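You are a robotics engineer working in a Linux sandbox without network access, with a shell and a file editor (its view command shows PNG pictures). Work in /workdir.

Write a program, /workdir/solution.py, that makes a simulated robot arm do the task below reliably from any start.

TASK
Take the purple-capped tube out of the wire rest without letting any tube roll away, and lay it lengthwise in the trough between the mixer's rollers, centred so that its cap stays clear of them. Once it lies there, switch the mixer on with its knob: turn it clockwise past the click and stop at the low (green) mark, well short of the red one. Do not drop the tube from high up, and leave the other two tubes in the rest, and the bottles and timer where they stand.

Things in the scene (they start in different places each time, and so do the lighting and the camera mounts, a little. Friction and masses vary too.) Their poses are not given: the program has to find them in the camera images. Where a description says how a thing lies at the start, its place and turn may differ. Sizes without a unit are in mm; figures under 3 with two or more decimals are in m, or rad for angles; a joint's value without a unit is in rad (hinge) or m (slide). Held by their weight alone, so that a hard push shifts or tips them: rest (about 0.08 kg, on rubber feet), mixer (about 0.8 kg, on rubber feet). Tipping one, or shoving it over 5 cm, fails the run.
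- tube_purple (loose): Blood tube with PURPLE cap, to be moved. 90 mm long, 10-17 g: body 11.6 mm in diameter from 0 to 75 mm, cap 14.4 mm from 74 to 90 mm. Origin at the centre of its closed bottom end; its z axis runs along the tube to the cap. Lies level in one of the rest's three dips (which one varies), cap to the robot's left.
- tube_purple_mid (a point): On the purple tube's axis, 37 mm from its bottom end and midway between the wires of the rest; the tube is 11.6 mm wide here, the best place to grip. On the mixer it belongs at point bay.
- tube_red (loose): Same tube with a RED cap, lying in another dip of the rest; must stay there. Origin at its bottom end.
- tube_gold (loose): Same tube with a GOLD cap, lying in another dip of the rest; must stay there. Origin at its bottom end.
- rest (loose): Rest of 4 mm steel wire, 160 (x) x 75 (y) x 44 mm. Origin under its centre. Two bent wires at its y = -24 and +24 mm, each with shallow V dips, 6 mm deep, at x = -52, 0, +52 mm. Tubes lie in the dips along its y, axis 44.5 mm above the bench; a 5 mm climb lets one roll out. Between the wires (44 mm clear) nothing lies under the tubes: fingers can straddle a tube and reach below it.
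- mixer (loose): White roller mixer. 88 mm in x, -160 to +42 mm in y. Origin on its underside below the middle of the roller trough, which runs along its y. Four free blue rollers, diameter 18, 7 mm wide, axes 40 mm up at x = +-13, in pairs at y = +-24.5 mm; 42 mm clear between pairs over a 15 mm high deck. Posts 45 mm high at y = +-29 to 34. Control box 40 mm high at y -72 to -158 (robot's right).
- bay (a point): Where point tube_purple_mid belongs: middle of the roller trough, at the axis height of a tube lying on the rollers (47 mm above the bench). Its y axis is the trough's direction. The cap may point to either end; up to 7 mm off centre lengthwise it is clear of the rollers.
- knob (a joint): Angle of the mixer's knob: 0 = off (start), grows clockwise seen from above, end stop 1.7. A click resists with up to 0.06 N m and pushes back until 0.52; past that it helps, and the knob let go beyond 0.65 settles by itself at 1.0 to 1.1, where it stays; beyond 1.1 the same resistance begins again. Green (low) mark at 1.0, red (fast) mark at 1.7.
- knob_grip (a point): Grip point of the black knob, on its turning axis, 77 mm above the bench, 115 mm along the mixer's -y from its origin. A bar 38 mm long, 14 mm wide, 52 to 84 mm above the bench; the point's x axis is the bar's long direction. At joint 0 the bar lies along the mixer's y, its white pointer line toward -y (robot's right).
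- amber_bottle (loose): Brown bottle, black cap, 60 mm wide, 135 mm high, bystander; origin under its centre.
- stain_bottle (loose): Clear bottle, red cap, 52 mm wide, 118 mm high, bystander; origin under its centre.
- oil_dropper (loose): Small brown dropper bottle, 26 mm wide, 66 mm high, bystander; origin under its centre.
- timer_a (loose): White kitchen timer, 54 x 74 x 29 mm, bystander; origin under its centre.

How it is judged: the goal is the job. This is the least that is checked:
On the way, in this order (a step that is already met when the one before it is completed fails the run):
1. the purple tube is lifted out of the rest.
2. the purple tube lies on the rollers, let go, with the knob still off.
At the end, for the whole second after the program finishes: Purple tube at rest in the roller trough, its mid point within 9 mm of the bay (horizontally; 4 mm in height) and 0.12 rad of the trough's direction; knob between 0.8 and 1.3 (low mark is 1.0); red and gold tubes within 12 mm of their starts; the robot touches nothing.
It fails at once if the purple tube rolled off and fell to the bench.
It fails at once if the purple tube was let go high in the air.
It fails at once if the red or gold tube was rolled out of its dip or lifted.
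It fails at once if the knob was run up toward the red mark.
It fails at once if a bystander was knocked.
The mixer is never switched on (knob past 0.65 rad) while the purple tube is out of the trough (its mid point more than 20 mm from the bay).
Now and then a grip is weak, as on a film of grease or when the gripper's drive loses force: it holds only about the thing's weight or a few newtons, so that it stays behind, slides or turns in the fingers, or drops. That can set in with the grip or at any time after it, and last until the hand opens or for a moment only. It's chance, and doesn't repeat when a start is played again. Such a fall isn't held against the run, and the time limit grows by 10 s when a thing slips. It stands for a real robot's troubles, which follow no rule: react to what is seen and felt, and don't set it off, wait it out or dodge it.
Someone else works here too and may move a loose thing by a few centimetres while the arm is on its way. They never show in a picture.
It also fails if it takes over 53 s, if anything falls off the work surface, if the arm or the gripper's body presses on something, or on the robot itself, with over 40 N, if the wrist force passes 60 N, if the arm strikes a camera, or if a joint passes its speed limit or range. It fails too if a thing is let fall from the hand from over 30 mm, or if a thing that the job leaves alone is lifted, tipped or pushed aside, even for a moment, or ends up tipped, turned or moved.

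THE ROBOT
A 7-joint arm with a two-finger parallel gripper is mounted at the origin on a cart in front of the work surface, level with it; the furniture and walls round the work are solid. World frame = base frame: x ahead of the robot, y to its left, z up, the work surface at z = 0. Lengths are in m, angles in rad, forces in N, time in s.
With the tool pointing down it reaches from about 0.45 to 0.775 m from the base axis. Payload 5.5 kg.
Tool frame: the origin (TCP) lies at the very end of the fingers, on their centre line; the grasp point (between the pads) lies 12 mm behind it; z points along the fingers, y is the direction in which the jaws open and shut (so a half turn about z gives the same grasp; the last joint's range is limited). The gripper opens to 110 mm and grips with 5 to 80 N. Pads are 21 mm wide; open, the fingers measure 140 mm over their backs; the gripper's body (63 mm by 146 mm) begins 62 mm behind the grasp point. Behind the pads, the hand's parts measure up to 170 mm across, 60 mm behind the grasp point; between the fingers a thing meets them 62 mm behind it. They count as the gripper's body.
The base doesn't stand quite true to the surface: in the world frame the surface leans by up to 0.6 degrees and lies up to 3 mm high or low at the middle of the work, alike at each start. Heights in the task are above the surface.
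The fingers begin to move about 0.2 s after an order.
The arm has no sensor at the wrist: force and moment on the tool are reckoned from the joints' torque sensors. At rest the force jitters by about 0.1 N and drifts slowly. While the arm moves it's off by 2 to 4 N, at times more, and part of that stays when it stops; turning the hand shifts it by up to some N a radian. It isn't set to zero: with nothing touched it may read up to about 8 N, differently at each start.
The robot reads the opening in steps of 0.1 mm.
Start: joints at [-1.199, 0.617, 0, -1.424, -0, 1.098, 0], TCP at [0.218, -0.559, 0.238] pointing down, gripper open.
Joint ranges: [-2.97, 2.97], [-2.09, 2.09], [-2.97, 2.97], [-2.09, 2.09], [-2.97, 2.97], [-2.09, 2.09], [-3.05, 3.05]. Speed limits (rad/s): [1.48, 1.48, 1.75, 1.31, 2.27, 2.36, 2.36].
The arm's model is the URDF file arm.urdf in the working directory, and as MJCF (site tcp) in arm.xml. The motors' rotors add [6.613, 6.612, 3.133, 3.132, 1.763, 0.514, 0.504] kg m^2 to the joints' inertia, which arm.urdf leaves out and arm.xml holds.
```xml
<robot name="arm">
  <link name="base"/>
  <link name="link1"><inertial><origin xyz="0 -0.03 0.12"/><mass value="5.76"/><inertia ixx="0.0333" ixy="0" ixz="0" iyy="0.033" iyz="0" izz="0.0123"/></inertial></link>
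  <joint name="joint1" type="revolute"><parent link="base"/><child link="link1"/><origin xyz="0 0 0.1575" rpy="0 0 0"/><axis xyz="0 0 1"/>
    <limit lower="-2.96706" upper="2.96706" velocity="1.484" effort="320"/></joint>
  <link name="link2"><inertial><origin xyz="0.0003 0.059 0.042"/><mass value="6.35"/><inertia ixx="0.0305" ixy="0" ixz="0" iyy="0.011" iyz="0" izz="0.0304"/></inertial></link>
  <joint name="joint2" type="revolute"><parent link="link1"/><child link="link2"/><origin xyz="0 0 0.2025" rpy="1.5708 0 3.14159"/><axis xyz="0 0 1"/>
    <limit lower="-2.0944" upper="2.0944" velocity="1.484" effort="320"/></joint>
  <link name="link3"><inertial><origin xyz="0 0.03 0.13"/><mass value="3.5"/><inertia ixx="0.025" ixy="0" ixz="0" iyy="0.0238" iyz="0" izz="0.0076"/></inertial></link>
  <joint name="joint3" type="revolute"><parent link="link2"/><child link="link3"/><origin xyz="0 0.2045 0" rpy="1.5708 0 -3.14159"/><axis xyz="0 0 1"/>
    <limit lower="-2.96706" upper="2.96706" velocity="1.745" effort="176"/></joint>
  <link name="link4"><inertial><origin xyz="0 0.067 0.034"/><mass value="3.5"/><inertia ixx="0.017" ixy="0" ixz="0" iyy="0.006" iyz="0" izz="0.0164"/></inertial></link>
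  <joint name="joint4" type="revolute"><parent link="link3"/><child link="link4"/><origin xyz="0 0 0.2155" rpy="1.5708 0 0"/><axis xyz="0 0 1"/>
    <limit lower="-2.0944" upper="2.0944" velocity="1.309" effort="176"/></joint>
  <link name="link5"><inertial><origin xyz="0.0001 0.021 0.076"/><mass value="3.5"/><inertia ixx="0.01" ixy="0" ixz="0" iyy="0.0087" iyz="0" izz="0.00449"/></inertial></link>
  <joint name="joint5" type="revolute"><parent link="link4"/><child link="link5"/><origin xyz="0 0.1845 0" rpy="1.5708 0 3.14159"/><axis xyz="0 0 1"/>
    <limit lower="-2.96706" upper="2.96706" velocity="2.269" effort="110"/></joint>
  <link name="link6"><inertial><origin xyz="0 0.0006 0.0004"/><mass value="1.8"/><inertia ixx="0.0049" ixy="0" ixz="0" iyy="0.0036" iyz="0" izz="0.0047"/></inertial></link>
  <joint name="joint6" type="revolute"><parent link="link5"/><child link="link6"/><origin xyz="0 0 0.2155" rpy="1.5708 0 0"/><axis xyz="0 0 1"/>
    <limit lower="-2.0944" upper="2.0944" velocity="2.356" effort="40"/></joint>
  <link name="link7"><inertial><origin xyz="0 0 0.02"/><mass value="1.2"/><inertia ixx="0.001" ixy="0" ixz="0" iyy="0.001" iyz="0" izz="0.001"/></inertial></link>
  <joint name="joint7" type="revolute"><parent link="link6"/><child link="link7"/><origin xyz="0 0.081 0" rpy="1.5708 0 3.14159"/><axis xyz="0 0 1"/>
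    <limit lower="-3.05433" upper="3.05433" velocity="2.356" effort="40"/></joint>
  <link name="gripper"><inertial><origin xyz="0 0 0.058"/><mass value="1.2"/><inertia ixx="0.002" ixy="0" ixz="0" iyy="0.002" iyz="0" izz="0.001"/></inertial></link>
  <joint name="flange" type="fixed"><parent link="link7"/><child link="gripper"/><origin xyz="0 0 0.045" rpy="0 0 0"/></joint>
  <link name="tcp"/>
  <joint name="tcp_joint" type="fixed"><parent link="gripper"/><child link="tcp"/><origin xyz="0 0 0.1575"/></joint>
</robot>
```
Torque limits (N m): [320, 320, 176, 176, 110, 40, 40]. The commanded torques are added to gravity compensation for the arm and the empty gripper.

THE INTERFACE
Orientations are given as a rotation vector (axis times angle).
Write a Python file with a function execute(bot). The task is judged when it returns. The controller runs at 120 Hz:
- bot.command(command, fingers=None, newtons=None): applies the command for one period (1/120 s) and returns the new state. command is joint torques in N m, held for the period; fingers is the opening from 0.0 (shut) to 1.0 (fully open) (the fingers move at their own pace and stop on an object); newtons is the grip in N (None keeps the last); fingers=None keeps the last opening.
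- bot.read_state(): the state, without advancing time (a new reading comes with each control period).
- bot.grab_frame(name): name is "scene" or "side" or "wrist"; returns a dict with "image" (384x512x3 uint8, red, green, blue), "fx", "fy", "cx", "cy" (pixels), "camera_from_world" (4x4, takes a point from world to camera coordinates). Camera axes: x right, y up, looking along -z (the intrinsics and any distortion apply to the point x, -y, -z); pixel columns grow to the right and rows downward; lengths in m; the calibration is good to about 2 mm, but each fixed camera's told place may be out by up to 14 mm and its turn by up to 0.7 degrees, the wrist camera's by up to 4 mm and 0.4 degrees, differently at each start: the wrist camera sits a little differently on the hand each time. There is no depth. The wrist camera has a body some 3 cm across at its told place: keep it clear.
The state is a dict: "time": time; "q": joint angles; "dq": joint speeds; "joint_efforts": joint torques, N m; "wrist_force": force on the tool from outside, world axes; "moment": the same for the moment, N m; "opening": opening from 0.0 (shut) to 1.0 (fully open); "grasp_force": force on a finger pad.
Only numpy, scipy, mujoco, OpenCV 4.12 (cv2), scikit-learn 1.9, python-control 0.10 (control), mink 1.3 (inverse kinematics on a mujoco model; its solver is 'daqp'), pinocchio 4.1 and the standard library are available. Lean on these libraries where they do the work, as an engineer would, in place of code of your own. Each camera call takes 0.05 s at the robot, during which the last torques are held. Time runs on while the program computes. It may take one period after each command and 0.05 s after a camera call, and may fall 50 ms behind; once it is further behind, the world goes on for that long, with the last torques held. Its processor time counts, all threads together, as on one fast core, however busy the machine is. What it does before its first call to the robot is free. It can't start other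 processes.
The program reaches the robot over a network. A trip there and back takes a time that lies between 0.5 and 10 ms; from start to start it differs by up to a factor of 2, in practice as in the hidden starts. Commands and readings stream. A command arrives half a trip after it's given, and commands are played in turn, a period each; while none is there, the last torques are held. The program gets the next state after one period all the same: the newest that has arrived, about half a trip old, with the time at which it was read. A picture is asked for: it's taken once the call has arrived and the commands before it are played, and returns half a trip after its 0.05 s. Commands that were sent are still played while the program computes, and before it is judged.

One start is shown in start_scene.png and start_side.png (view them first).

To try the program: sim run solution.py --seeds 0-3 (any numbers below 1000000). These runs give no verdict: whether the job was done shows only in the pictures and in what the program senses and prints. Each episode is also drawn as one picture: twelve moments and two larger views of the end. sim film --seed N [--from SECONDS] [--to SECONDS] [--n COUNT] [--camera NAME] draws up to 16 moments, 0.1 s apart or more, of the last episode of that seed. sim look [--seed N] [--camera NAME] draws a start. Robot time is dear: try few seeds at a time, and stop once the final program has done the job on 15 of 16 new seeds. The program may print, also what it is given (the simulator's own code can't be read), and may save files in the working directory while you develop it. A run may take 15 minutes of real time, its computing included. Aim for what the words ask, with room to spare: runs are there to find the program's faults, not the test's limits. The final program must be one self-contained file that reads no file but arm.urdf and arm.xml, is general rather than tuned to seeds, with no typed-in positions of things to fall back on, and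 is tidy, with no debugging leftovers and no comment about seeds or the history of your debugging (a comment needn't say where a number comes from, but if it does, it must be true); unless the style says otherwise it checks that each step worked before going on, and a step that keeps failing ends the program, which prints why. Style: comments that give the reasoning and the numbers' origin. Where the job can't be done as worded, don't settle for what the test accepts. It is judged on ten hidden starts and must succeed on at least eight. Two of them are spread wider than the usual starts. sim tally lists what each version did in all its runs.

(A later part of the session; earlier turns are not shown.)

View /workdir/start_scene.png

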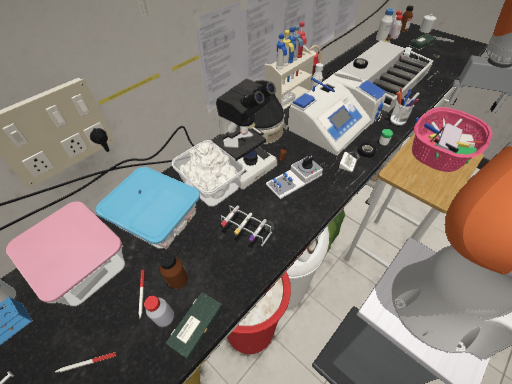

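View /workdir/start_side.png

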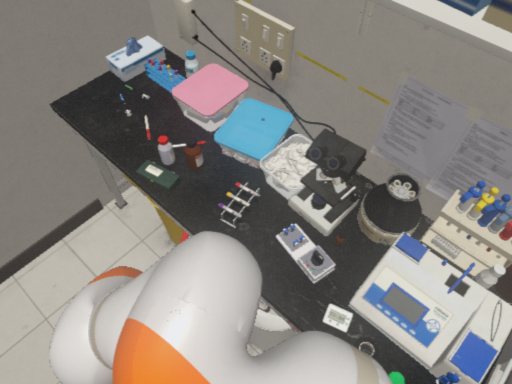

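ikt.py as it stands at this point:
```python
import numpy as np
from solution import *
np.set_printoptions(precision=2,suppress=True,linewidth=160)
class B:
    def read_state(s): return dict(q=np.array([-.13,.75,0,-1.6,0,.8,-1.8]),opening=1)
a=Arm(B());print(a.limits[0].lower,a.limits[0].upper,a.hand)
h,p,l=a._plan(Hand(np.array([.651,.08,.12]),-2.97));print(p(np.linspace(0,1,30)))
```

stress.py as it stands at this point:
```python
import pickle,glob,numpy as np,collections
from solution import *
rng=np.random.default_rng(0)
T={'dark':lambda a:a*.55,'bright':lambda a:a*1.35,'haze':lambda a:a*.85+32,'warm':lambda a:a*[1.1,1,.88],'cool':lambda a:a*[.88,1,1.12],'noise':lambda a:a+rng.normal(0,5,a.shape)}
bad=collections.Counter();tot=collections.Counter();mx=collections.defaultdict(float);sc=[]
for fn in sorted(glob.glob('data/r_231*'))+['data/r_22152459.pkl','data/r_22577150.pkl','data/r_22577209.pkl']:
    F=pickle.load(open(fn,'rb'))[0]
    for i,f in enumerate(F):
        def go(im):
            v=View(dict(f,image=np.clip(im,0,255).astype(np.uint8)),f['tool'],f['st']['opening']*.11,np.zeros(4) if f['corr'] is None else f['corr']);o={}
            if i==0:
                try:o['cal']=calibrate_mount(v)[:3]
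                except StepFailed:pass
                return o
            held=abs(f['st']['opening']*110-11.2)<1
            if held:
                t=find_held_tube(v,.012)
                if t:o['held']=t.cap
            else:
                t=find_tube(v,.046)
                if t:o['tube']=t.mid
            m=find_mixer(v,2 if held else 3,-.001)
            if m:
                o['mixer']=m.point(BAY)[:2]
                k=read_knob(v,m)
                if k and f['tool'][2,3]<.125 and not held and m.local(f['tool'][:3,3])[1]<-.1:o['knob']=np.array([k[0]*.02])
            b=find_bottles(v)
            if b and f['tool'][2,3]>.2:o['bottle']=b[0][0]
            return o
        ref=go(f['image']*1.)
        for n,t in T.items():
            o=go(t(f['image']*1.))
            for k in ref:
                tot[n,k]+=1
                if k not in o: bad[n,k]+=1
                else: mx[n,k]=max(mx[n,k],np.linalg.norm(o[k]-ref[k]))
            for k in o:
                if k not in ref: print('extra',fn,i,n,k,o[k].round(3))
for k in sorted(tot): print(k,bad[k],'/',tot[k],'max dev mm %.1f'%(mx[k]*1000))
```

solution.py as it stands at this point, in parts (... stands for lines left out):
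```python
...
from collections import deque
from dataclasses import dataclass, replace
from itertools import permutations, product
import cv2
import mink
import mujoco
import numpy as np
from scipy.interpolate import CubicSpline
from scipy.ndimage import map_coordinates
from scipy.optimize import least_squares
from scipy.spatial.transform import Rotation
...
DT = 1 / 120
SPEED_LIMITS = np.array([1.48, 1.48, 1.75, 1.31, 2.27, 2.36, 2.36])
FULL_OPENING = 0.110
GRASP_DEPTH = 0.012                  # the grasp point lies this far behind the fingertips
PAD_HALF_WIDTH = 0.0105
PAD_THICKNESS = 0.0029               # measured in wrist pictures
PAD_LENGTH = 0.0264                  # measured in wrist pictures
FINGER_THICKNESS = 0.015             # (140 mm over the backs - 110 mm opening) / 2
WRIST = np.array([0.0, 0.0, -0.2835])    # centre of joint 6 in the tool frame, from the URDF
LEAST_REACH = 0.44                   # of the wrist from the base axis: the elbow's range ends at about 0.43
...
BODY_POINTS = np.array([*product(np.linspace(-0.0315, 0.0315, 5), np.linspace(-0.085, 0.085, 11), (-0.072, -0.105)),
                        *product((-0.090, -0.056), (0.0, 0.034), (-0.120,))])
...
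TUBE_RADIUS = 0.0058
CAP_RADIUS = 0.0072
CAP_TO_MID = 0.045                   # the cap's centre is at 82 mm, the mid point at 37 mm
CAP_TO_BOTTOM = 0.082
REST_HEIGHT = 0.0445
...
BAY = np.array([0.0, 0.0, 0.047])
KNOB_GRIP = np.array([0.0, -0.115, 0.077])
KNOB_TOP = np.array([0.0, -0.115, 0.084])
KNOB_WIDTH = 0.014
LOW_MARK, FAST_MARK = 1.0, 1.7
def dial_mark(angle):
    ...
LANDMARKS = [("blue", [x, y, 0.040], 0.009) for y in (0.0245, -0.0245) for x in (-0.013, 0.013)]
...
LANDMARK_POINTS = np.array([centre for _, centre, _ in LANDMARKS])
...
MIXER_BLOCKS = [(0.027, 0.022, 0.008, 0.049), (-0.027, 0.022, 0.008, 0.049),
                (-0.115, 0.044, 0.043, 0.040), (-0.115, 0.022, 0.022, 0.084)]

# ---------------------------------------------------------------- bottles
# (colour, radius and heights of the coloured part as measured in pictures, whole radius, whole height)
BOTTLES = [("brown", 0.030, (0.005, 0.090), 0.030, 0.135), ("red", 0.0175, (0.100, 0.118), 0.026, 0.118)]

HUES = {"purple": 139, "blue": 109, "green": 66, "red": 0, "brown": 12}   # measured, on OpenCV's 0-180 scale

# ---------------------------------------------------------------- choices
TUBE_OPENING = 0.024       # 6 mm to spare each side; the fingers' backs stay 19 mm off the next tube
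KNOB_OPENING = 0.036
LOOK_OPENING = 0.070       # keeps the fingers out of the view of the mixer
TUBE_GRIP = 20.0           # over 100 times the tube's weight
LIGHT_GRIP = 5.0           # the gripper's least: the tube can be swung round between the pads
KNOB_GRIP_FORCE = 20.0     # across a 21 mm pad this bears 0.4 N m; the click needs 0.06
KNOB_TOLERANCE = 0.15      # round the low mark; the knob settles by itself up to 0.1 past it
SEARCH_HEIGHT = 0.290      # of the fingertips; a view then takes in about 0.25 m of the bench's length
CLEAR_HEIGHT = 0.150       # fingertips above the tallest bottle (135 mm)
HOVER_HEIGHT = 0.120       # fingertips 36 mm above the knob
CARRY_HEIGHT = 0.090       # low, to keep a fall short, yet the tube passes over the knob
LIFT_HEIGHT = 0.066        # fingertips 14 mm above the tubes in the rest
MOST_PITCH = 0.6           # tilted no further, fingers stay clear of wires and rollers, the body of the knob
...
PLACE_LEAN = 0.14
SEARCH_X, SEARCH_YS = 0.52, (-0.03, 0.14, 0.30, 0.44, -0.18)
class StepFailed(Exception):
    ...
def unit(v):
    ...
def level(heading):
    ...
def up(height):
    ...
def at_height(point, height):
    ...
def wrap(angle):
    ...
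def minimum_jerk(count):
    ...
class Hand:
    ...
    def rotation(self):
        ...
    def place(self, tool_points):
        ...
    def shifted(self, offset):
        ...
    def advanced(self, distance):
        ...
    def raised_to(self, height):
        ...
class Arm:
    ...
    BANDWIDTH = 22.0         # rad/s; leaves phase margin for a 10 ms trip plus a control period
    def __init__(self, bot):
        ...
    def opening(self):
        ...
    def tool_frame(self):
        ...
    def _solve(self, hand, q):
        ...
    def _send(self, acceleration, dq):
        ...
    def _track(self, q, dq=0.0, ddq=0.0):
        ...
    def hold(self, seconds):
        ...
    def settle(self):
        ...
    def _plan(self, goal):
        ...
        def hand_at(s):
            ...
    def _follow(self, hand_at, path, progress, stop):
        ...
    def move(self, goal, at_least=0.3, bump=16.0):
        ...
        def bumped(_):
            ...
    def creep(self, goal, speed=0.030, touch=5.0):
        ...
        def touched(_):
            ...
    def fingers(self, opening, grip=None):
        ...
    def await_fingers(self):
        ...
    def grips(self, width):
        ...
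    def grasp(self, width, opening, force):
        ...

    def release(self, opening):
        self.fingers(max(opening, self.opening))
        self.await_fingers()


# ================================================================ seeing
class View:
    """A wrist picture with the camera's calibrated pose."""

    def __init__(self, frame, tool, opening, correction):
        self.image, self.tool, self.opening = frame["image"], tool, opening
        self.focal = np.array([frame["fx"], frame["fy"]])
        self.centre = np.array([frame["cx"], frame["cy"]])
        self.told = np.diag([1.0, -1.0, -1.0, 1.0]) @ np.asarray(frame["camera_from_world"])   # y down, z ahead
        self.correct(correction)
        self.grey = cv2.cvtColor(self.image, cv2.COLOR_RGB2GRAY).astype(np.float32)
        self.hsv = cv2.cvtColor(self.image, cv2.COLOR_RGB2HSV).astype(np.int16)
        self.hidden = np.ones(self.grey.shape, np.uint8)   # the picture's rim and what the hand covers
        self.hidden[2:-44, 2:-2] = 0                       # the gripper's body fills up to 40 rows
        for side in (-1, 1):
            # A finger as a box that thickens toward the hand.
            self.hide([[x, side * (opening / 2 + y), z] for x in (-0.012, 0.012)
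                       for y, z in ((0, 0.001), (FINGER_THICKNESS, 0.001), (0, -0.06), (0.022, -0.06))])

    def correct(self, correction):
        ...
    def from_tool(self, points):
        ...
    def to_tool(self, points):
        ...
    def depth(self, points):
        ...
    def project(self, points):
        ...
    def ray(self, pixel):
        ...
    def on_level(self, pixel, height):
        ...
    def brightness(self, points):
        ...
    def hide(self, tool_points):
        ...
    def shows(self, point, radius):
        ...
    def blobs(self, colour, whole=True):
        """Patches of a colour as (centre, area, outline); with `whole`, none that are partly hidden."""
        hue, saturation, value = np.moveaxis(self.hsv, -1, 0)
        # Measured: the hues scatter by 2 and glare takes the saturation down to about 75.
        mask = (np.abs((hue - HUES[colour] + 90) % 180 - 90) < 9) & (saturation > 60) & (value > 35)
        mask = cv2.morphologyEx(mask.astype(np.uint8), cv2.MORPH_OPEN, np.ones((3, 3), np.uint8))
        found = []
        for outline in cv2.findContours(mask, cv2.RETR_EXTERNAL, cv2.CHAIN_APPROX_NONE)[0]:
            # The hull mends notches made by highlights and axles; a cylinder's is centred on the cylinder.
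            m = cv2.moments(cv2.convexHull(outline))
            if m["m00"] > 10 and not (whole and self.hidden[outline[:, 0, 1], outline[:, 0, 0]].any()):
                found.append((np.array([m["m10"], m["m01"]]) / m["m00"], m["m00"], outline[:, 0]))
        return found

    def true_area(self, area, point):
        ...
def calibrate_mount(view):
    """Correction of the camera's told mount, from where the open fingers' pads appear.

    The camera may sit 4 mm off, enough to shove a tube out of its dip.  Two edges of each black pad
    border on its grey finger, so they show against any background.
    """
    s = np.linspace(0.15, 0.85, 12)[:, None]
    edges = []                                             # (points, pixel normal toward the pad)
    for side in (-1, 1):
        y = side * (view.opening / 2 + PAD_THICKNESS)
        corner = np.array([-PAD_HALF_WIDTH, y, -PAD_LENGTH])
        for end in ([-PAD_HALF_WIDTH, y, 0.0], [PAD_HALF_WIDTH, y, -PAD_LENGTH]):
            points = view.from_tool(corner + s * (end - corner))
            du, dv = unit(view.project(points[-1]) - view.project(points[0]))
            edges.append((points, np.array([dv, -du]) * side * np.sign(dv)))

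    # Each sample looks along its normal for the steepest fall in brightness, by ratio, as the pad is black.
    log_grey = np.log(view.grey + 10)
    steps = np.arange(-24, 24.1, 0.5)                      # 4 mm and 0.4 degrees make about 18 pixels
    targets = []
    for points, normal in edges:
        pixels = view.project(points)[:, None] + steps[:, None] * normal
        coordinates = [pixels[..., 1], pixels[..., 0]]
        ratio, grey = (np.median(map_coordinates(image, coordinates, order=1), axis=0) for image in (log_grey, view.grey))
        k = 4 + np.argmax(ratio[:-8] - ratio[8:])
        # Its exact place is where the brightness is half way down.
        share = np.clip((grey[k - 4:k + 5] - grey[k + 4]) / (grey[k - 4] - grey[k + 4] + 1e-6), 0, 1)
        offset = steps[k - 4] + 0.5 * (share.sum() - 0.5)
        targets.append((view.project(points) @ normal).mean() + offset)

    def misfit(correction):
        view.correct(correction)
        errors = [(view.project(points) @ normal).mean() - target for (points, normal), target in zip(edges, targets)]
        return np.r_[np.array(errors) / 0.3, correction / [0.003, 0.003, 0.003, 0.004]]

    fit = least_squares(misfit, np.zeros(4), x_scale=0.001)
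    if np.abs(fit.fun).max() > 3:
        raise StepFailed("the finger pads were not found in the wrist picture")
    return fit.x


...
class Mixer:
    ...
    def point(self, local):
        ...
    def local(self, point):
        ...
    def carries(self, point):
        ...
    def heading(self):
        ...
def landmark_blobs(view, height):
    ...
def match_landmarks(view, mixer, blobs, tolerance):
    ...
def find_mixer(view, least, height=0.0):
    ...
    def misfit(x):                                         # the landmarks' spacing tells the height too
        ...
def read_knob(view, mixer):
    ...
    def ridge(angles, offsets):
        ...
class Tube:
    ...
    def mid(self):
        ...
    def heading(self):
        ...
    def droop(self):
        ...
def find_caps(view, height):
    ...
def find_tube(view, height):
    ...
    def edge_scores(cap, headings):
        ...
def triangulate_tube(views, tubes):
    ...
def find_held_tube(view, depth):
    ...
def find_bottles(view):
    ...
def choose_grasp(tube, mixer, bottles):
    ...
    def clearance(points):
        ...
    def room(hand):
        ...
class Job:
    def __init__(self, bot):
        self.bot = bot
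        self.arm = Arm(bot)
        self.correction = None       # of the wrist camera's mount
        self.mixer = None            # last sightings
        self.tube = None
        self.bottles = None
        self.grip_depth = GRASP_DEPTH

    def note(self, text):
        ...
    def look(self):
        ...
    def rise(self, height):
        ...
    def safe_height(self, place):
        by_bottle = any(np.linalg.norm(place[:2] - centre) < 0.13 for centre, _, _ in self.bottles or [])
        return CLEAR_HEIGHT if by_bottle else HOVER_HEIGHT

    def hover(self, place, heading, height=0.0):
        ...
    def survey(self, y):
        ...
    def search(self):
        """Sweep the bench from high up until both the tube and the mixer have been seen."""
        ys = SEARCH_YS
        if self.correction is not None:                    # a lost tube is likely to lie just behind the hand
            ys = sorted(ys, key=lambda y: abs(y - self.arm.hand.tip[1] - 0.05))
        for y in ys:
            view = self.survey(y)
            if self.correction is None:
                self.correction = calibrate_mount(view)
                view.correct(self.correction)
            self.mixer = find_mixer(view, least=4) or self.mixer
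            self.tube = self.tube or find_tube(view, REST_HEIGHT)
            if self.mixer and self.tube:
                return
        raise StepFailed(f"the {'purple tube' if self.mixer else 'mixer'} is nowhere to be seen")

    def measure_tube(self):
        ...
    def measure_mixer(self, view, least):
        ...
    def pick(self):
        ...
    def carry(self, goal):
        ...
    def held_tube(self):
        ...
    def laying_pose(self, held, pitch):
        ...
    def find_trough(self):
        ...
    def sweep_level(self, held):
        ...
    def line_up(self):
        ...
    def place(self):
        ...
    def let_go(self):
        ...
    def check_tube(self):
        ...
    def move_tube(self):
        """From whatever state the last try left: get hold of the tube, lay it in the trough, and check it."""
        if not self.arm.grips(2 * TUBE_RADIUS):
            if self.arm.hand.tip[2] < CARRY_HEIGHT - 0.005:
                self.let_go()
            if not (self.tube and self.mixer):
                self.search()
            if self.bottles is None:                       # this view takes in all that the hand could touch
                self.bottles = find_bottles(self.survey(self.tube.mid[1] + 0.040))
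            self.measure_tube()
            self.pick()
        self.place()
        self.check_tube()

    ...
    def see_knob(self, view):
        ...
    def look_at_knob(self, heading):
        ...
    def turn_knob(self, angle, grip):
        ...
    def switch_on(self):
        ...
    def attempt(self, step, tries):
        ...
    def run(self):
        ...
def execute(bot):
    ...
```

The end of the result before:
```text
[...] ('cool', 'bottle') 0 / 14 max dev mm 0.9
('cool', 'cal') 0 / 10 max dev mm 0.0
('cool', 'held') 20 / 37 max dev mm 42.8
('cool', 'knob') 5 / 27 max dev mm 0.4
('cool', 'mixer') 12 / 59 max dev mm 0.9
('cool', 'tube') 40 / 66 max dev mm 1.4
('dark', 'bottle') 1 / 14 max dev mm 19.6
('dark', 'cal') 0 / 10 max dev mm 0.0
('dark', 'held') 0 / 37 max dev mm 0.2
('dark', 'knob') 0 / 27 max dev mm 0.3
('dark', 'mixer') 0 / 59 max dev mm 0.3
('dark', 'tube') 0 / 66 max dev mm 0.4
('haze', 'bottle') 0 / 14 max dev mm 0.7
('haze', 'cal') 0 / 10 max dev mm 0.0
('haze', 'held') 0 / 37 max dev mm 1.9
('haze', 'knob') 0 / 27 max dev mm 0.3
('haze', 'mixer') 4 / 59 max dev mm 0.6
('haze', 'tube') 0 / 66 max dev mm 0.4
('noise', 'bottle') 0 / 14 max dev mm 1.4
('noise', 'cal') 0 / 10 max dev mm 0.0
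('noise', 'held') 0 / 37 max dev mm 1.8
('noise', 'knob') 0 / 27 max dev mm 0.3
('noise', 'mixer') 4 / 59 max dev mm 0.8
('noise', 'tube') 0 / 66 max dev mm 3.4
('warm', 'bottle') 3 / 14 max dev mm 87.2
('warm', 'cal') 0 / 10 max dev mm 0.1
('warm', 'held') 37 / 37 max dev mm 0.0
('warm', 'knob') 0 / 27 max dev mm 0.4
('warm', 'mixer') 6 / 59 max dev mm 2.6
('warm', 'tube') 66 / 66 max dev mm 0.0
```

```bash
cd /workdir; python - <<'E'
s=open('solution.py').read()
def rep(a,b):
    global s
    assert s.count(a)==1,(s.count(a),a)
    s=s.replace(a,b)
rep("""        self.image, self.tool, self.opening = frame["image"], tool, opening
""","""        self.image, self.tool, self.opening = white_balance(frame["image"]), tool, opening
""")
rep('''class View:
''','''def white_balance(image):
    """Take out the light's tint: most of any wrist picture is neutral (bench, fingers, mixer, floor)."""
    samples = image[::6, ::6].reshape(-1, 3).astype(float) + 1
    samples = samples[(samples.min(axis=1) > 20) & (samples.max(axis=1) < 245)]
    if len(samples) < 100:
        return image
    tint = np.median(samples / samples.mean(axis=1, keepdims=True), axis=0)
    return cv2.transform(np.ascontiguousarray(image), np.diag(1 / tint))


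class View:
''')
rep("""HUES = {"purple": 139, "blue": 109, "green": 66, "red": 0, "brown": 12}   # measured, on OpenCV's 0-180 scale
""","""# Hue as measured, on OpenCV's 0-180 scale, and a tolerance of at most half the way to the next colour.
HUES = {"purple": (139, 15), "blue": (109, 9), "green": (66, 12), "red": (0, 6), "brown": (12, 6)}
""")
rep("""        # Measured: the hues scatter by 2 and glare takes the saturation down to about 75.
        mask = (np.abs((hue - HUES[colour] + 90) % 180 - 90) < 9) & (saturation > 60) & (value > 35)
""","""        wanted, tolerance = HUES[colour]
        # Glare takes the saturation down to about 75 (measured).
        mask = (np.abs((hue - wanted + 90) % 180 - 90) <= tolerance) & (saturation > 60) & (value > 30)
""")
rep("""    if np.abs(fit.fun).max() > 3:
        raise StepFailed("the finger pads were not found in the wrist picture")
    return fit.x
""","""    return fit.x if np.abs(fit.fun).max() < 3 else None
""")
rep("""from where the open fingers' pads appear.""","""from where the open fingers' pads appear, or None.""")
rep("""                self.correction = calibrate_mount(view)
                view.correct""","""                self.correction = calibrate_mount(view)
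                if self.correction is None:
                    self.note("the finger pads cannot be made out in this picture")
                    continue
                view.correct""")
rep("""            if self.bottles is None:                       # this view takes in all that the hand could touch
                self.bottles = find_bottles(self.survey(self.tube.mid[1] + 0.040))
""","""            if not self.mixer.carries(self.tube.mid):      # this view takes in all that the hand could touch
                view = self.survey(self.tube.mid[1] + 0.040)
                self.bottles = find_bottles(view)
                self.tube = find_tube(view, REST_HEIGHT) or self.tube
""")
rep("        self.bottles = None\n","        self.bottles = []\n")
rep("in self.bottles or [])","in self.bottles)")
open('solution.py','w').write(s)
t=open('stress.py').read()
t=t.replace("""                try:o['cal']=calibrate_mount(v)[:3]
                except StepFailed:pass
""","""                c=calibrate_mount(v)
                if c is not None:o['cal']=c[:3]
""")
open('stress.py','w').write(t)
E
python stress.py | grep -v ' 0 / .*mm 0\.'; cat solution.py
```

```text
('bright', 'knob') 1 / 27 max dev mm 0.4
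('bright', 'mixer') 1 / 59 max dev mm 0.2
('dark', 'bottle') 0 / 14 max dev mm 16.2
('dark', 'held') 0 / 37 max dev mm 1.0
('haze', 'mixer') 4 / 59 max dev mm 0.6
('noise', 'bottle') 1 / 14 max dev mm 13.0
('noise', 'held') 0 / 37 max dev mm 1.0
('noise', 'mixer') 3 / 59 max dev mm 0.7
"""Move the purple-capped tube from the wire rest onto the roller mixer, then switch the mixer to low.

All measuring is done with the wrist camera, whose mount is first calibrated on the finger pads.
Things may be moved meanwhile and a grip may slip, so each thing is seen again just before the
fingers reach it, and each step is checked and, if need be, done again from a fresh look.

Units are m, rad, N and s.  Sizes are those of the task description unless marked as measured.
"""
from collections import deque
from dataclasses import dataclass, replace
from itertools import permutations, product

import cv2
import mink
import mujoco
import numpy as np
from scipy.interpolate import CubicSpline
from scipy.ndimage import map_coordinates
from scipy.optimize import least_squares
from scipy.spatial.transform import Rotation

cv2.setNumThreads(1)                 # the processor time of all threads counts

# ---------------------------------------------------------------- robot
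DT = 1 / 120
SPEED_LIMITS = np.array([1.48, 1.48, 1.75, 1.31, 2.27, 2.36, 2.36])
FULL_OPENING = 0.110
GRASP_DEPTH = 0.012                  # the grasp point lies this far behind the fingertips
PAD_HALF_WIDTH = 0.0105
PAD_THICKNESS = 0.0029               # measured in wrist pictures
PAD_LENGTH = 0.0264                  # measured in wrist pictures
FINGER_THICKNESS = 0.015             # (140 mm over the backs - 110 mm opening) / 2
WRIST = np.array([0.0, 0.0, -0.2835])    # centre of joint 6 in the tool frame, from the URDF
LEAST_REACH = 0.44                   # of the wrist from the base axis: the elbow's range ends at about 0.43
# Points on the gripper's body (63 x 170 mm from 60 mm behind the grasp point) and on the underside of
# the wrist camera (30 mm across, at its told place), in the tool frame.
BODY_POINTS = np.array([*product(np.linspace(-0.0315, 0.0315, 5), np.linspace(-0.085, 0.085, 11), (-0.072, -0.105)),
                        *product((-0.090, -0.056), (0.0, 0.034), (-0.120,))])

# ---------------------------------------------------------------- tube
TUBE_RADIUS = 0.0058
CAP_RADIUS = 0.0072
CAP_TO_MID = 0.045                   # the cap's centre is at 82 mm, the mid point at 37 mm
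CAP_TO_BOTTOM = 0.082
REST_HEIGHT = 0.0445

# ---------------------------------------------------------------- mixer, in its own frame
BAY = np.array([0.0, 0.0, 0.047])
KNOB_GRIP = np.array([0.0, -0.115, 0.077])
KNOB_TOP = np.array([0.0, -0.115, 0.084])
KNOB_WIDTH = 0.014
LOW_MARK, FAST_MARK = 1.0, 1.7


def dial_mark(angle):
    """Centre of a dot of the dial; its radius (36 mm) and height (41 mm) were measured in pictures."""
    return [-0.036 * np.sin(angle), KNOB_TOP[1] - 0.036 * np.cos(angle), 0.041]


# Landmarks of the mixer as (colour, centre, radius): four rollers and two dots.
LANDMARKS = [("blue", [x, y, 0.040], 0.009) for y in (0.0245, -0.0245) for x in (-0.013, 0.013)]
LANDMARKS += [("green", dial_mark(LOW_MARK), 0.003), ("red", dial_mark(FAST_MARK), 0.003)]
LANDMARK_POINTS = np.array([centre for _, centre, _ in LANDMARKS])
# What the fingers could land on, as (centre y, half width in x, half length in y, height): the two
# roller pairs with their axles and posts, the control box, and the knob.
MIXER_BLOCKS = [(0.027, 0.022, 0.008, 0.049), (-0.027, 0.022, 0.008, 0.049),
                (-0.115, 0.044, 0.043, 0.040), (-0.115, 0.022, 0.022, 0.084)]

# ---------------------------------------------------------------- bottles
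# (colour, radius and heights of the coloured part as measured in pictures, whole radius, whole height)
BOTTLES = [("brown", 0.030, (0.005, 0.090), 0.030, 0.135), ("red", 0.0175, (0.100, 0.118), 0.026, 0.118)]

# Hue as measured, on OpenCV's 0-180 scale, and a tolerance of at most half the way to the next colour.
HUES = {"purple": (139, 15), "blue": (109, 9), "green": (66, 12), "red": (0, 6), "brown": (12, 6)}

# ---------------------------------------------------------------- choices
TUBE_OPENING = 0.024       # 6 mm to spare each side; the fingers' backs stay 19 mm off the next tube
KNOB_OPENING = 0.036
LOOK_OPENING = 0.070       # keeps the fingers out of the view of the mixer
TUBE_GRIP = 20.0           # over 100 times the tube's weight
LIGHT_GRIP = 5.0           # the gripper's least: the tube can be swung round between the pads
KNOB_GRIP_FORCE = 20.0     # across a 21 mm pad this bears 0.4 N m; the click needs 0.06
KNOB_TOLERANCE = 0.15      # round the low mark; the knob settles by itself up to 0.1 past it
SEARCH_HEIGHT = 0.290      # of the fingertips; a view then takes in about 0.25 m of the bench's length
CLEAR_HEIGHT = 0.150       # fingertips above the tallest bottle (135 mm)
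HOVER_HEIGHT = 0.120       # fingertips 36 mm above the knob
CARRY_HEIGHT = 0.090       # low, to keep a fall short, yet the tube passes over the knob
LIFT_HEIGHT = 0.066        # fingertips 14 mm above the tubes in the rest
MOST_PITCH = 0.6           # tilted no further, fingers stay clear of wires and rollers, the body of the knob
# The microscope's eyepieces overhang the bench from x = 0.67 at a height of 0.35 (measured in pictures),
# where the wrist passes.  So the hand leans toward the robot over the trough, and searches from x = 0.52.
PLACE_LEAN = 0.14
SEARCH_X, SEARCH_YS = 0.52, (-0.03, 0.14, 0.30, 0.44, -0.18)


class StepFailed(Exception):
    """A step did not work; the message says why."""


def unit(v):
    return v / np.linalg.norm(v)


def level(heading):
    """Horizontal unit vector(s) with the given heading."""
    return np.stack([np.cos(heading), np.sin(heading), np.zeros_like(heading)], axis=-1)


def up(height):
    return np.array([0.0, 0.0, height])


def at_height(point, height):
    return np.array([point[0], point[1], height])


def wrap(angle):
    return (angle + np.pi) % (2 * np.pi) - np.pi


def minimum_jerk(count):
    u = np.linspace(0, 1, count)
    return u**3 * (10 - 15 * u + 6 * u * u)


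# ================================================================ motion
@dataclass(frozen=True)
class Hand:
    """Pose of the hand.  With pitch = lean = 0 the fingers point straight down."""
    tip: np.ndarray
    heading: float           # direction from the fingers to the camera; the jaws open across it
    pitch: float = 0.0       # about the jaws' axis, positive raises the camera's side
    lean: float = 0.0        # about the heading, positive moves the wrist to the heading's left

    @property
    def rotation(self):
        turn = Rotation.from_euler("ZYX", [self.heading, -self.pitch, -self.lean])
        return turn.as_matrix() @ np.diag([-1.0, 1.0, -1.0])

    def place(self, tool_points):
        return self.tip + tool_points @ self.rotation.T

    def shifted(self, offset):
        return replace(self, tip=self.tip + offset)

    def advanced(self, distance):
        """Moved along the fingers."""
        return self.shifted(distance * self.rotation[:, 2])

    def raised_to(self, height):
        return replace(self, tip=at_height(self.tip, max(height, self.tip[2])))


class Arm:
    """Straight-line moves of the hand, tracked by computed torque."""
    BANDWIDTH = 22.0         # rad/s; leaves phase margin for a 10 ms trip plus a control period

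    def __init__(self, bot):
        self.bot = bot
        self.model = mujoco.MjModel.from_xml_path("arm.xml")
        self.model.opt.gravity[:] = 0                  # the robot compensates gravity itself
        self.model.jnt_range[:] *= 0.98                # plan clear of the joints' stops
        self.model.opt.disableflags |= mujoco.mjtDisableBit.mjDSBL_CONSTRAINT   # and keep them out of the torques
        self.data = mujoco.MjData(self.model)
        self.configuration = mink.Configuration(self.model)
        self.reach = mink.FrameTask("tcp", "site", position_cost=1.0, orientation_cost=0.3)
        self.elbow = mink.PostureTask(self.model, cost=[0, 0, 0.01, 0, 0, 0, 0])   # elbow stays up
        self.elbow.set_target(np.zeros(7))
        self.limits = [mink.ConfigurationLimit(self.model)]
        self.integral = np.zeros(7)
        self.opening_order, self.grip_order = FULL_OPENING, TUBE_GRIP
        self.state = bot.read_state()
        self.q = np.array(self.state["q"])
        tool = self.tool_frame()
        self.hand = Hand(tool[:3, 3], np.arctan2(-tool[1, 0], -tool[0, 0]))

    @property
    def opening(self):
        return self.state["opening"] * FULL_OPENING

    def tool_frame(self):
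        """Measured world-from-tool transform."""
        self.configuration.update(np.asarray(self.state["q"]))
        return self.configuration.get_transform_frame_to_world("tcp", "site").as_matrix()

    def _solve(self, hand, q):
        self.configuration.update(q)
        self.reach.set_target(mink.SE3.from_rotation_and_translation(mink.SO3.from_matrix(hand.rotation), hand.tip))
        for _ in range(3):
            step = mink.solve_ik(self.configuration, [self.reach, self.elbow], 1.0, "daqp",
                                 damping=1e-6, limits=self.limits)
            self.configuration.integrate_inplace(step, 1.0)
        if np.linalg.norm(self.reach.compute_error(self.configuration)[:3]) > 0.002:
            raise StepFailed(f"{hand.tip.round(3)} is out of reach")
        return self.configuration.q.copy()

    def _send(self, acceleration, dq):
        self.data.qpos[:], self.data.qvel[:] = self.state["q"], dq
        self.data.qacc[:] = acceleration + self.integral
        mujoco.mj_inverse(self.model, self.data)
        self.state = self.bot.command(self.data.qfrc_inverse.copy(), self.opening_order / FULL_OPENING, self.grip_order)

    def _track(self, q, dq=0.0, ddq=0.0):
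        w, error = self.BANDWIDTH, q - self.state["q"]
        self.integral += 5 * w * w * error * DT        # takes up joint friction within 0.2 s
        self._send(ddq + w * w * error + 1.7 * w * (dq - self.state["dq"]), dq)

    def hold(self, seconds):
        for _ in range(round(seconds / DT)):
            self._track(self.q)

    def settle(self):
        """Come to rest, ending on a torque without feedback noise: it is held while nothing is sent."""
        self.hold(0.12)
        self._send(0.0, 0.0)

    def _plan(self, goal):
        """The line to `goal` as functions of its progress (0-1): hand poses and a spline of joint angles."""
        # The last joint turns not quite half a turn each way from the arm's own direction.  A tube that
        # points into the gap is gripped up to 0.2 rad askew, and the closing jaws straighten it.
        bearing = np.arctan2(goal.tip[1], goal.tip[0])
        heading = bearing + np.clip(wrap(goal.heading - bearing), -2.94, 2.94)
        start = np.r_[self.hand.tip, self.hand.heading, self.hand.pitch, self.hand.lean]
        change = np.r_[goal.tip, heading, goal.pitch, goal.lean] - start

        def hand_at(s):
            pose = start + s * change
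            return Hand(pose[:3], *pose[3:])

        length, turn = np.linalg.norm(change[:3]), np.abs(change[3:]).max()
        knots = np.linspace(0, 1, 4 + int(length / 0.05 + turn / 0.4))
        joints = [self.q]
        for s in knots[1:]:
            joints.append(self._solve(hand_at(s), joints[-1]))
        return hand_at, CubicSpline(knots, joints), length

    def _follow(self, hand_at, path, progress, stop):
        """Play a plan, one value of `progress` a period.  True if `stop()` cut it short."""
        q = path(progress)
        dq = np.gradient(q, DT, axis=0)
        ddq = np.gradient(dq, DT, axis=0)
        for i in range(len(q)):
            self._track(q[i], dq[i], ddq[i])
            stopped = stop(i)
            if stopped:
                break
        self.q, self.hand = q[i], hand_at(progress[i])
        return stopped

    def move(self, goal, at_least=0.3, bump=16.0):
        """Minimum-jerk move.  It backs off and fails if the wrist force changes by over `bump`."""
        hand_at, path, length = self._plan(goal)
        # Joints keep within 70 % of their speed limits, and the hand within 1.5 m/s^2 (such a move peaks
        # at 5.77 length / duration^2).
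        rates = np.abs(np.diff(path(minimum_jerk(41)), axis=0)).max(axis=0) * 40
        duration = max(at_least, (rates / SPEED_LIMITS).max() / 0.7, np.sqrt(5.77 * length / 1.5))
        recent = deque(maxlen=round(0.25 / DT))            # the reading drifts as the hand turns; a bump is sudden

        def bumped(_):
            recent.append(np.asarray(self.state["wrist_force"]))
            return np.linalg.norm(recent[-1] - recent[0]) > bump

        if self._follow(hand_at, path, minimum_jerk(int(duration / DT) + 2), bumped):
            self.move(self.hand.shifted(0.008 * unit(hand_at(0).tip - hand_at(1).tip + up(1e-4))), bump=np.inf)
            raise StepFailed("the hand bumped into something")

    def creep(self, goal, speed=0.030, touch=5.0):
        """Go slowly down to `goal`.  True if something pushed back first; the pressure is then taken off."""
        hand_at, path, length = self._plan(goal)
        ramp = 0.12
        t = np.arange(0, length / speed + ramp, DT)
        travelled = np.cumsum(np.clip(np.minimum(t, t[-1] - t) / ramp, 0, 1))
        forces = []

        def touched(_):
            # Under way the reading wanders by about 2 N (measured) round the level of the way so far.
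            forces.append(self.state["wrist_force"][2])
            return np.mean(forces[-2:]) - np.median(forces) > touch

        if not self._follow(hand_at, path, travelled / travelled[-1], touched):
            return False
        self.move(self.hand.shifted(up(0.0012)), at_least=0.15, bump=np.inf)
        return True

    def fingers(self, opening, grip=None):
        """Order an opening; the fingers go there while the arm does other things."""
        self.opening_order = opening
        self.grip_order = grip or self.grip_order

    def await_fingers(self):
        """Wait until the fingers are where they were sent or have stopped on something."""
        readings = []
        while abs(self.opening - self.opening_order) > 0.0007 and len(readings) < 2.0 / DT:
            self.hold(DT)
            readings.append(self.opening)
            if len(readings) > 0.4 / DT and np.ptp(readings[-12:]) < 0.00025:   # they start 0.2 s late
                break

    def grips(self, width):
        return abs(self.opening - width) < 0.0035

    def grasp(self, width, opening, force):
        """Shut the fingers on a thing of this width.  A grip that feels weak is taken anew, up to twice."""
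        for tries_left in (2, 1, 0):
            self.fingers(0.0, force)
            self.await_fingers()
            if not self.grips(width):
                raise StepFailed(f"the fingers shut to {self.opening * 1000:.1f} mm, not {width * 1000:.1f} mm")
< truncated lines 317-744 >
....norm(place[:2] - centre) < 0.13 for centre, _, _ in self.bottles)
        return CLEAR_HEIGHT if by_bottle else HOVER_HEIGHT

    def hover(self, place, heading, height=0.0):
        """Bring the upright hand over a place, or as near as the arm reaches, passing above everything."""
        self.rise(self.safe_height(self.arm.hand.tip))
        place = place * max(1.0, LEAST_REACH / np.linalg.norm(place[:2]))
        self.arm.move(Hand(at_height(place, max(height, self.safe_height(place))), heading))

    def survey(self, y):
        self.arm.fingers(FULL_OPENING)
        if self.arm.hand.tip[0] > SEARCH_X + 0.05:         # get out from under the microscope first
            self.hover(np.array([SEARCH_X + 0.03, self.arm.hand.tip[1], 0.0]), self.arm.hand.heading)
        self.hover(np.array([SEARCH_X, y, 0.0]), np.pi / 2, SEARCH_HEIGHT)
        self.arm.await_fingers()
        return self.look()

    # ------------------------------------------------------------ finding things
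    def search(self):
        """Sweep the bench from high up until both the tube and the mixer have been seen."""
        ys = SEARCH_YS
        if self.correction is not None:                    # a lost tube is likely to lie just behind the hand
            ys = sorted(ys, key=lambda y: abs(y - self.arm.hand.tip[1] - 0.05))
        for y in ys:
            view = self.survey(y)
            if self.correction is None:
                self.correction = calibrate_mount(view)
                if self.correction is None:
                    self.note("the finger pads cannot be made out in this picture")
                    continue
                view.correct(self.correction)
            self.mixer = find_mixer(view, least=4) or self.mixer
            self.tube = self.tube or find_tube(view, REST_HEIGHT)
            if self.mixer and self.tube:
                return
        raise StepFailed(f"the {'purple tube' if self.mixer else 'mixer'} is nowhere to be seen")

    def measure_tube(self):
        """Measure the tube from two places side by side, so that it is found at whatever height it lies."""
        guess, self.tube = self.tube, None
        self.arm.fingers(TUBE_OPENING)
        # Standing 30 mm toward the tube's bottom puts all of it between the picture's top and the fingers.
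        above = guess.mid - 0.030 * level(guess.heading)
        aside = 0.060 * level(guess.heading + np.pi / 2)
        side, spare = sorted((above + aside, above - aside), key=lambda place: abs(place[0] - SEARCH_X))
        views, tubes = [], []
        for place in (side, above, spare):                 # from one of them something may hide the cap
            self.hover(place, guess.heading)
            view = self.look()
            tube = find_tube(view, np.clip(guess.cap[2], 0.015, 0.050))
            if tube:
                self.tube, views, tubes = tube, views + [view], tubes + [tube]
            if len(tubes) == 2 or (place is above and not tubes):
                break
        if len(tubes) < 2:
            raise StepFailed("the tube is not where it was seen")
        tube = triangulate_tube(views, tubes)
        if tube is None:
            raise StepFailed("the tube moved while it was being measured")
        self.tube = tube
        self.measure_mixer(views[-1], least=3)
        # Seen from close by, a bottle that has been moved since the survey counts at its new place too.
        self.bottles += find_bottles(views[-1])

    def measure_mixer(self, view, least):
        mixer = find_mixer(view, least, self.mixer.origin[2])
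        self.mixer = mixer or self.mixer
        return mixer is not None

    # ------------------------------------------------------------ the tube
    def pick(self):
        """Grip the tube with the camera over its cap, and lift it."""
        arm, tube = self.arm, self.tube
        grasp = choose_grasp(tube, self.mixer, self.bottles)
        ready = grasp.advanced(-0.020)
        if ready.tip[2] < 0.055:                           # lower than the rest and the rollers: come from above
            arm.move(ready.raised_to(CARRY_HEIGHT + 0.010))
        arm.move(ready, at_least=0.6)
        if not any(np.linalg.norm(cap - tube.cap) < 0.002 for cap in find_caps(self.look(), tube.cap[2])):
            raise StepFailed("the tube moved before it was gripped")
        in_rest = abs(tube.mid[2] - REST_HEIGHT) < 0.007 and not self.mixer.carries(tube.mid)
        if in_rest:
            arm.creep(grasp.advanced(GRASP_DEPTH))
        elif not arm.creep(grasp):                         # the fingertips may meet a hard surface: slower still
            arm.creep(grasp.advanced(GRASP_DEPTH), speed=0.008)
        self.grip_depth = (arm.hand.tip - grasp.tip) @ grasp.rotation[:, 2]
        if self.grip_depth < 0.001:
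            raise StepFailed("the fingers were stopped short of the tube")
        arm.grasp(2 * TUBE_RADIUS, TUBE_OPENING, TUBE_GRIP)
        low = in_rest and self.safe_height(tube.mid) < CLEAR_HEIGHT
        arm.move(arm.hand.raised_to(LIFT_HEIGHT if low else CARRY_HEIGHT), at_least=0.6)
        view, held = self.held_tube()
        self.note("tube lifted")
        if in_rest and view.from_tool(held.cap)[2] > LIFT_HEIGHT:
            # Leave along the tube's own lane until the cap is past the wire: should it fall, it misses the others.
            self.carry(arm.hand.shifted(-0.080 * level(tube.heading)))

    def carry(self, goal):
        """Move at up to 0.3 m/s (1.875 times the mean speed), so that a tube that slips is not thrown far."""
        self.arm.move(goal, at_least=max(0.6, 1.875 * np.linalg.norm(goal.tip - self.arm.hand.tip) / 0.3))

    def held_tube(self):
        """A picture, and the tube in the fingers as seen in it."""
        view = self.look()
        tube = find_held_tube(view, self.grip_depth) if self.arm.grips(2 * TUBE_RADIUS) else None
        if tube is None:
            self.tube = find_tube(view, REST_HEIGHT)       # it may have stayed behind, or fallen within sight
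            raise StepFailed("the tube slipped out of the fingers")
        return view, tube

    def laying_pose(self, held, pitch):
        """The hand pose that puts the tube, as it sits in the fingers, at the bay."""
        # The fingers have to stay between the roller pairs even if the tube is held off its mid point.
        slide = np.clip(np.linalg.norm(held.cap + up(self.grip_depth)) - CAP_TO_MID, -0.006, 0.006)
        bay = self.mixer.point(BAY) - slide * level(self.mixer.heading)
        return Hand(bay, self.mixer.heading, pitch, PLACE_LEAN).advanced(self.grip_depth)

    def find_trough(self):
        """Carry the tube over the mixer and measure that again, past the tube."""
        _, held = self.held_tube()
        # From 40 mm toward the knob both pairs of rollers show, at least on the side the hand leans to.
        # If the mixer has been moved so that the tube hides them, a step to one side uncovers them.
        for sideways in (0.004, 0.022, -0.030):
            # A tube that hangs below the fingertips is carried that much higher.
            height = CARRY_HEIGHT + max(0.0, held.cap[2] - 0.005)
            self.rise(height - CARRY_HEIGHT + LIFT_HEIGHT)
            tip = at_height(self.mixer.point([sideways, -0.040, 0]), height)
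            self.carry(Hand(tip, self.mixer.heading, lean=PLACE_LEAN))
            view, held = self.held_tube()
            if self.measure_mixer(view, least=2):
                return held
        raise StepFailed("the mixer's rollers cannot be seen past the tube")

    def sweep_level(self, held):
        """Draw a tube that hangs from the fingers over the outer rollers, which swing it toward level."""
        self.note("the tube has turned in the fingers: levelling it on the rollers")
        laid = self.laying_pose(held, 0.0)
        # With the grip 34 mm above the bay the cap hangs clear of the deck.  It goes down just outside the
        # rollers (which end at 28 mm, plus the cap's radius).
        start = laid.shifted((0.036 - 0.034 / np.tan(min(held.droop, 2.0))) * level(self.mixer.heading) + up(0.034))
        self.rise(HOVER_HEIGHT)
        self.arm.fingers(0.0, LIGHT_GRIP)
        self.arm.move(start.raised_to(HOVER_HEIGHT))
        self.arm.move(start, at_least=0.6)
        self.arm.move(laid.shifted(up(0.020)), at_least=1.0)   # the fingertips pass 6 mm above the rollers
        return laid

    def line_up(self):
        """Bring the tube just above the trough.  Gives the pose that lays it down, and whether it is level."""
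        held = self.find_trough()
        for _ in range(3):
            if held.droop > MOST_PITCH + 0.2:
                return self.sweep_level(held), False
            # Pitching the hand levels a tilted tube; under 0.1 rad the reading is mostly noise.
            pitch = np.clip(held.droop, -MOST_PITCH, MOST_PITCH) if abs(held.droop) > 0.1 else 0.0
            self.arm.move(self.laying_pose(held, pitch).shifted(up(0.024)))    # fingertips still above the rollers
            view, held = self.held_tube()
            pairs, missing = match_landmarks(view, self.mixer, landmark_blobs(view, self.mixer.origin[2]), 0.003)
            if missing > len(pairs) or not (pairs or pitch):   # a pitched camera may have no roller in sight
                self.note("the rollers are not where they were seen: looking again")
                held = self.find_trough()
            elif held.droop - pitch < MOST_PITCH + 0.2:        # else it has swung down past the rollers
                return self.laying_pose(held, pitch), abs(held.droop - pitch) < 0.15
        raise StepFailed("the tube could not be lined up with the trough")

    def place(self):
        """Lower the tube until it touches the rollers, and let go."""
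        laid, is_level = self.line_up()
        if is_level:
            self.arm.move(laid.shifted(up(0.015)))
            touched = self.arm.creep(laid.shifted(up(-0.008)))
        else:                                              # the rollers swing it level, which takes some N
            self.arm.fingers(0.0, LIGHT_GRIP)
            touched = self.arm.creep(laid.shifted(up(-0.003)), touch=9.0)
        self.note("tube laid on the rollers" if touched else "tube lowered to the rollers' height, no touch felt")
        self.let_go()

    def let_go(self):
        self.arm.release(TUBE_OPENING)
        self.arm.move(self.arm.hand.advanced(-0.035))

    def check_tube(self):
        """See that the tube lies in the trough, well inside the 7 mm that keep its cap off the rollers."""
        self.arm.fingers(LOOK_OPENING)
        self.arm.move(Hand(at_height(self.mixer.point([0, -0.030, 0]), HOVER_HEIGHT), self.mixer.heading))
        self.arm.await_fingers()
        view = self.look()
        self.measure_mixer(view, least=3)
        self.tube = find_tube(view, self.mixer.point(BAY)[2])
        if self.tube is None:
            raise StepFailed("the tube is not on the mixer")
        x, y, _ = self.mixer.local(self.tube.mid)
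        skew = np.sin(self.tube.heading - self.mixer.heading)
        report = f"tube {x * 1000:+.1f} mm across and {y * 1000:+.1f} mm along the trough, skew {skew:+.3f} rad"
        if abs(x) > 0.003 or abs(y) > 0.005 or abs(skew) > 0.08:
            raise StepFailed(report)
        self.note(report)

    def move_tube(self):
        """From whatever state the last try left: get hold of the tube, lay it in the trough, and check it."""
        if not self.arm.grips(2 * TUBE_RADIUS):
            if self.arm.hand.tip[2] < CARRY_HEIGHT - 0.005:
                self.let_go()
            if not (self.tube and self.mixer):
                self.search()
            if not self.mixer.carries(self.tube.mid):      # this view takes in all that the hand could touch
                view = self.survey(self.tube.mid[1] + 0.040)
                self.bottles = find_bottles(view)
                self.tube = find_tube(view, REST_HEIGHT) or self.tube
            self.measure_tube()
            self.pick()
        self.place()
        self.check_tube()

    # ------------------------------------------------------------ the knob
    def see_knob(self, view):
        """The knob's angle and its grip point."""
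        reading = read_knob(view, self.mixer)
        if reading is None:
            raise StepFailed("the knob's pointer is not where it should be")
        angle, on_pointer = reading
        # The pointer runs along the middle of the bar, which is just what the jaws must centre on.
        grip, across = self.mixer.point(KNOB_GRIP), level(self.mixer.yaw - angle)
        return angle, grip + across * ((on_pointer - grip) @ across)

    def look_at_knob(self, heading):
        self.arm.release(KNOB_OPENING)
        self.arm.fingers(LOOK_OPENING)
        self.rise(HOVER_HEIGHT - 0.015)
        self.arm.move(Hand(at_height(self.mixer.point(KNOB_GRIP), HOVER_HEIGHT), heading))
        self.arm.await_fingers()
        view = self.look()
        self.measure_mixer(view, least=3)
        return self.see_knob(view)

    def turn_knob(self, angle, grip):
        arm = self.arm
        arm.fingers(KNOB_OPENING)
        # 3 mm below the grip point the pads take more of the bar, and the tips stay 10 mm off its base.
        hand = Hand(grip - up(GRASP_DEPTH + 0.003), self.mixer.heading - angle)
        arm.move(hand.shifted(up(0.032)))
        arm.await_fingers()
        if np.linalg.norm(self.see_knob(self.look())[1] - grip) > 0.002:
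            raise StepFailed("the mixer moved before its knob was gripped")
        arm.move(hand, at_least=0.6, bump=10.0)
        arm.grasp(KNOB_WIDTH, KNOB_OPENING, KNOB_GRIP_FORCE)
        # Aim into the 1.0-1.1 in which the knob stays by itself.
        arm.move(replace(hand, heading=self.mixer.heading - LOW_MARK - 0.03), at_least=1.4)

    def switch_on(self):
        angle, grip = self.look_at_knob(self.mixer.heading)
        if abs(angle - LOW_MARK) > KNOB_TOLERANCE:
            self.turn_knob(angle, grip)
            angle, _ = self.look_at_knob(self.arm.hand.heading)
        if abs(angle - LOW_MARK) > KNOB_TOLERANCE:
            raise StepFailed(f"the knob stands at {angle:.2f} rad")
        self.note(f"knob at {angle:.2f} rad")

    # ------------------------------------------------------------ all together
    def attempt(self, step, tries):
        for _ in range(tries):
            try:
                return step()
            except StepFailed as failure:
                self.note(f"{step.__name__}: {failure}")
        raise StepFailed(f"{step.__name__} failed {tries} times")

    def run(self):
        self.attempt(self.move_tube, 8)
        self.attempt(self.switch_on, 4)
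        self.check_tube()                                  # turning the knob must not have upset it


def execute(bot):
    job = Job(bot)
    try:
        job.run()
        job.note("done")
    except StepFailed as failure:
        job.note(f"giving up: {failure}")
    job.arm.settle()
```

```bash
cd /workdir; python - <<'E'
s=open('solution.py').read()
def rep(a,b):
    global s
    assert s.count(a)==1,(s.count(a),a)
    s=s.replace(a,b)
rep("*= 0.98 ","*= 0.99 ")
rep("range ends at about 0.43","range ends at about 0.42")
rep("# takes up joint friction within 0.2 s","# takes up joint friction, time constant 0.2 s")
rep("as measured in pictures, whole radius","as estimated from pictures, whole radius")
rep("# roller pairs with their axles and posts, the control box, and the knob.","# roller pairs with their posts, the control box, and the knob.  Axles and knob are rounded up from pictures.")
rep('"""Straight-line moves of the hand, tracked by computed torque."""','"""Point-to-point moves of the hand, tracked by computed torque."""')
rep("""        \"\"\"The line to `goal` as functions of its progress (0-1): hand poses and a spline of joint angles.\"\"\"
""","""        \"\"\"The way to `goal` as functions of its progress (0-1): hand poses and a spline of joint angles.

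        It is straight in polar coordinates: short moves are as good as straight, long ones stay in reach.
        \"\"\"
        def polar(tip):
            return np.hypot(tip[0], tip[1]), np.arctan2(tip[1], tip[0]), tip[2]

""")
rep("bearing = np.arctan2(goal.tip[1], goal.tip[0])","bearing = polar(goal.tip)[1]")
rep("start = np.r_[self.hand.tip,","start = np.r_[polar(self.hand.tip),")
rep("change = np.r_[goal.tip,","change = np.r_[polar(goal.tip),")
rep("return Hand(pose[:3], *pose[3:])","return Hand(pose[0] * level(pose[1]) + up(pose[2]), *pose[3:])")
rep("length, turn = np.linalg.norm(change[:3]),","length, turn = np.linalg.norm(goal.tip - self.hand.tip),")
rep("""    def laying_pose(self""","""    def lean(self):
        \"\"\"Toward the robot, as far as the arm can draw its wrist in.\"\"\"
        spare = np.linalg.norm(self.mixer.origin[:2]) - LEAST_REACH
        return min(PLACE_LEAN, spare / -WRIST[2])

    def laying_pose(self""")
rep("pitch, PLACE_LEAN).advanced","pitch, self.lean()).advanced")
rep("lean=PLACE_LEAN))","lean=self.lean()))")
rep("""            pairs, missing = match_landmarks(view, self.mixer, landmark_blobs(view, self.mixer.origin[2]), 0.003)
            if missing > len(pairs) or not (pairs or pitch):   # a pitched camera may have no roller in sight
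""","""            # From here one roller shows at most, so look for signs against: one lacking, or one out of place.
            blobs = landmark_blobs(view, self.mixer.origin[2])
            pairs, missing = match_landmarks(view, self.mixer, blobs, 0.003)
            if not pairs and (missing or blobs):
""")
rep("From here one roller shows at most, so look","From here the hand hides most rollers, so look")
rep("""    def look_at_knob(self, heading):
        self.arm.release(KNOB_OPENING)
        self.arm.fingers(LOOK_OPENING)
        self.rise(HOVER_HEIGHT - 0.015)
""","""    def leave_knob(self):
        self.arm.release(KNOB_OPENING)
        self.arm.fingers(LOOK_OPENING)
        self.rise(HOVER_HEIGHT - 0.015)

    def look_at_knob(self, heading):
        self.leave_knob()
""")
rep("""    # ------------------------------------------------------------ all together
    def attempt(self, step, tries):
""","""    def review_mixer(self):
        \"\"\"Take the wider view again: it finds a mixer that was moved, and shows that the tube is still there.\"\"\"
        self.leave_knob()
        self.check_tube()

    # ------------------------------------------------------------ all together
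    def attempt(self, step, tries, recover=None):
""")
rep("""                self.note(f"{step.__name__}: {failure}")
""","""                self.note(f"{step.__name__}: {failure}")
            if recover:
                recover()
""")
rep("self.attempt(self.switch_on, 4)","self.attempt(self.switch_on, 4, recover=self.review_mixer)")
rep("        self.check_tube()                                  # turning","        self.review_mixer()                                # turning")
open('solution.py','w').write(s)
E
cat > ikt.py <<'E'
import numpy as np,itertools
from solution import *
class B:
    def read_state(s): return dict(q=np.array([-1.199,.617,0,-1.424,0,1.098,0]),opening=1)
j=Job(B());a=j.arm;q0,h0=a.q,a.hand;bad=0;n=0
def go(g):
    h,p,l=a._plan(g);a.q,a.hand=p(1.),h(1.)
for mx,my,yaw,tx,ty,th in itertools.product((.43,.47,.64),(-.16,0,.12),(-.45,.45),(.42,.66),(.16,.44),(.7,2.3)):
    a.q,a.hand=q0,h0;j.mixer=m=Mixer(np.array([mx,my,0]),yaw);t=Tube(np.array([tx,ty,.045])+.045*level(th),level(th));n+=1;k=0
    if np.hypot(tx,ty)>.77: continue
    try:
        go(Hand(np.array([.52,ty+.04,.29]),np.pi/2));k=1
        g=choose_grasp(t,Mixer(np.array([9.,0,0]),0),[]);go(g.advanced(.012));go(a.hand.raised_to(.066));k=2
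        go(Hand(at_height(m.point([.004,-.04,0]),.09),m.heading,lean=j.lean()));k=3
        go(j.laying_pose(Tube(np.array([-.045,0,-.012]),np.array([-1.,0,0])),0));k=4
        go(Hand(at_height(m.point([0,-.03,0]),.12),m.heading));k=5
        go(Hand(m.point(KNOB_GRIP)-up(.015),m.heading));go(replace(a.hand,heading=m.heading-1.03))
    except StepFailed as e: bad+=1;print(k,mx,my,yaw,tx,ty,th,e)
print(bad,n)
E
python ikt.py | awk '{print $1,$2,$3,$4}' | sort | uniq -c
```

```text
      1 12 144  
      6 5 0.43 0 -0.45
      6 5 0.43 0.12 -0.45
```

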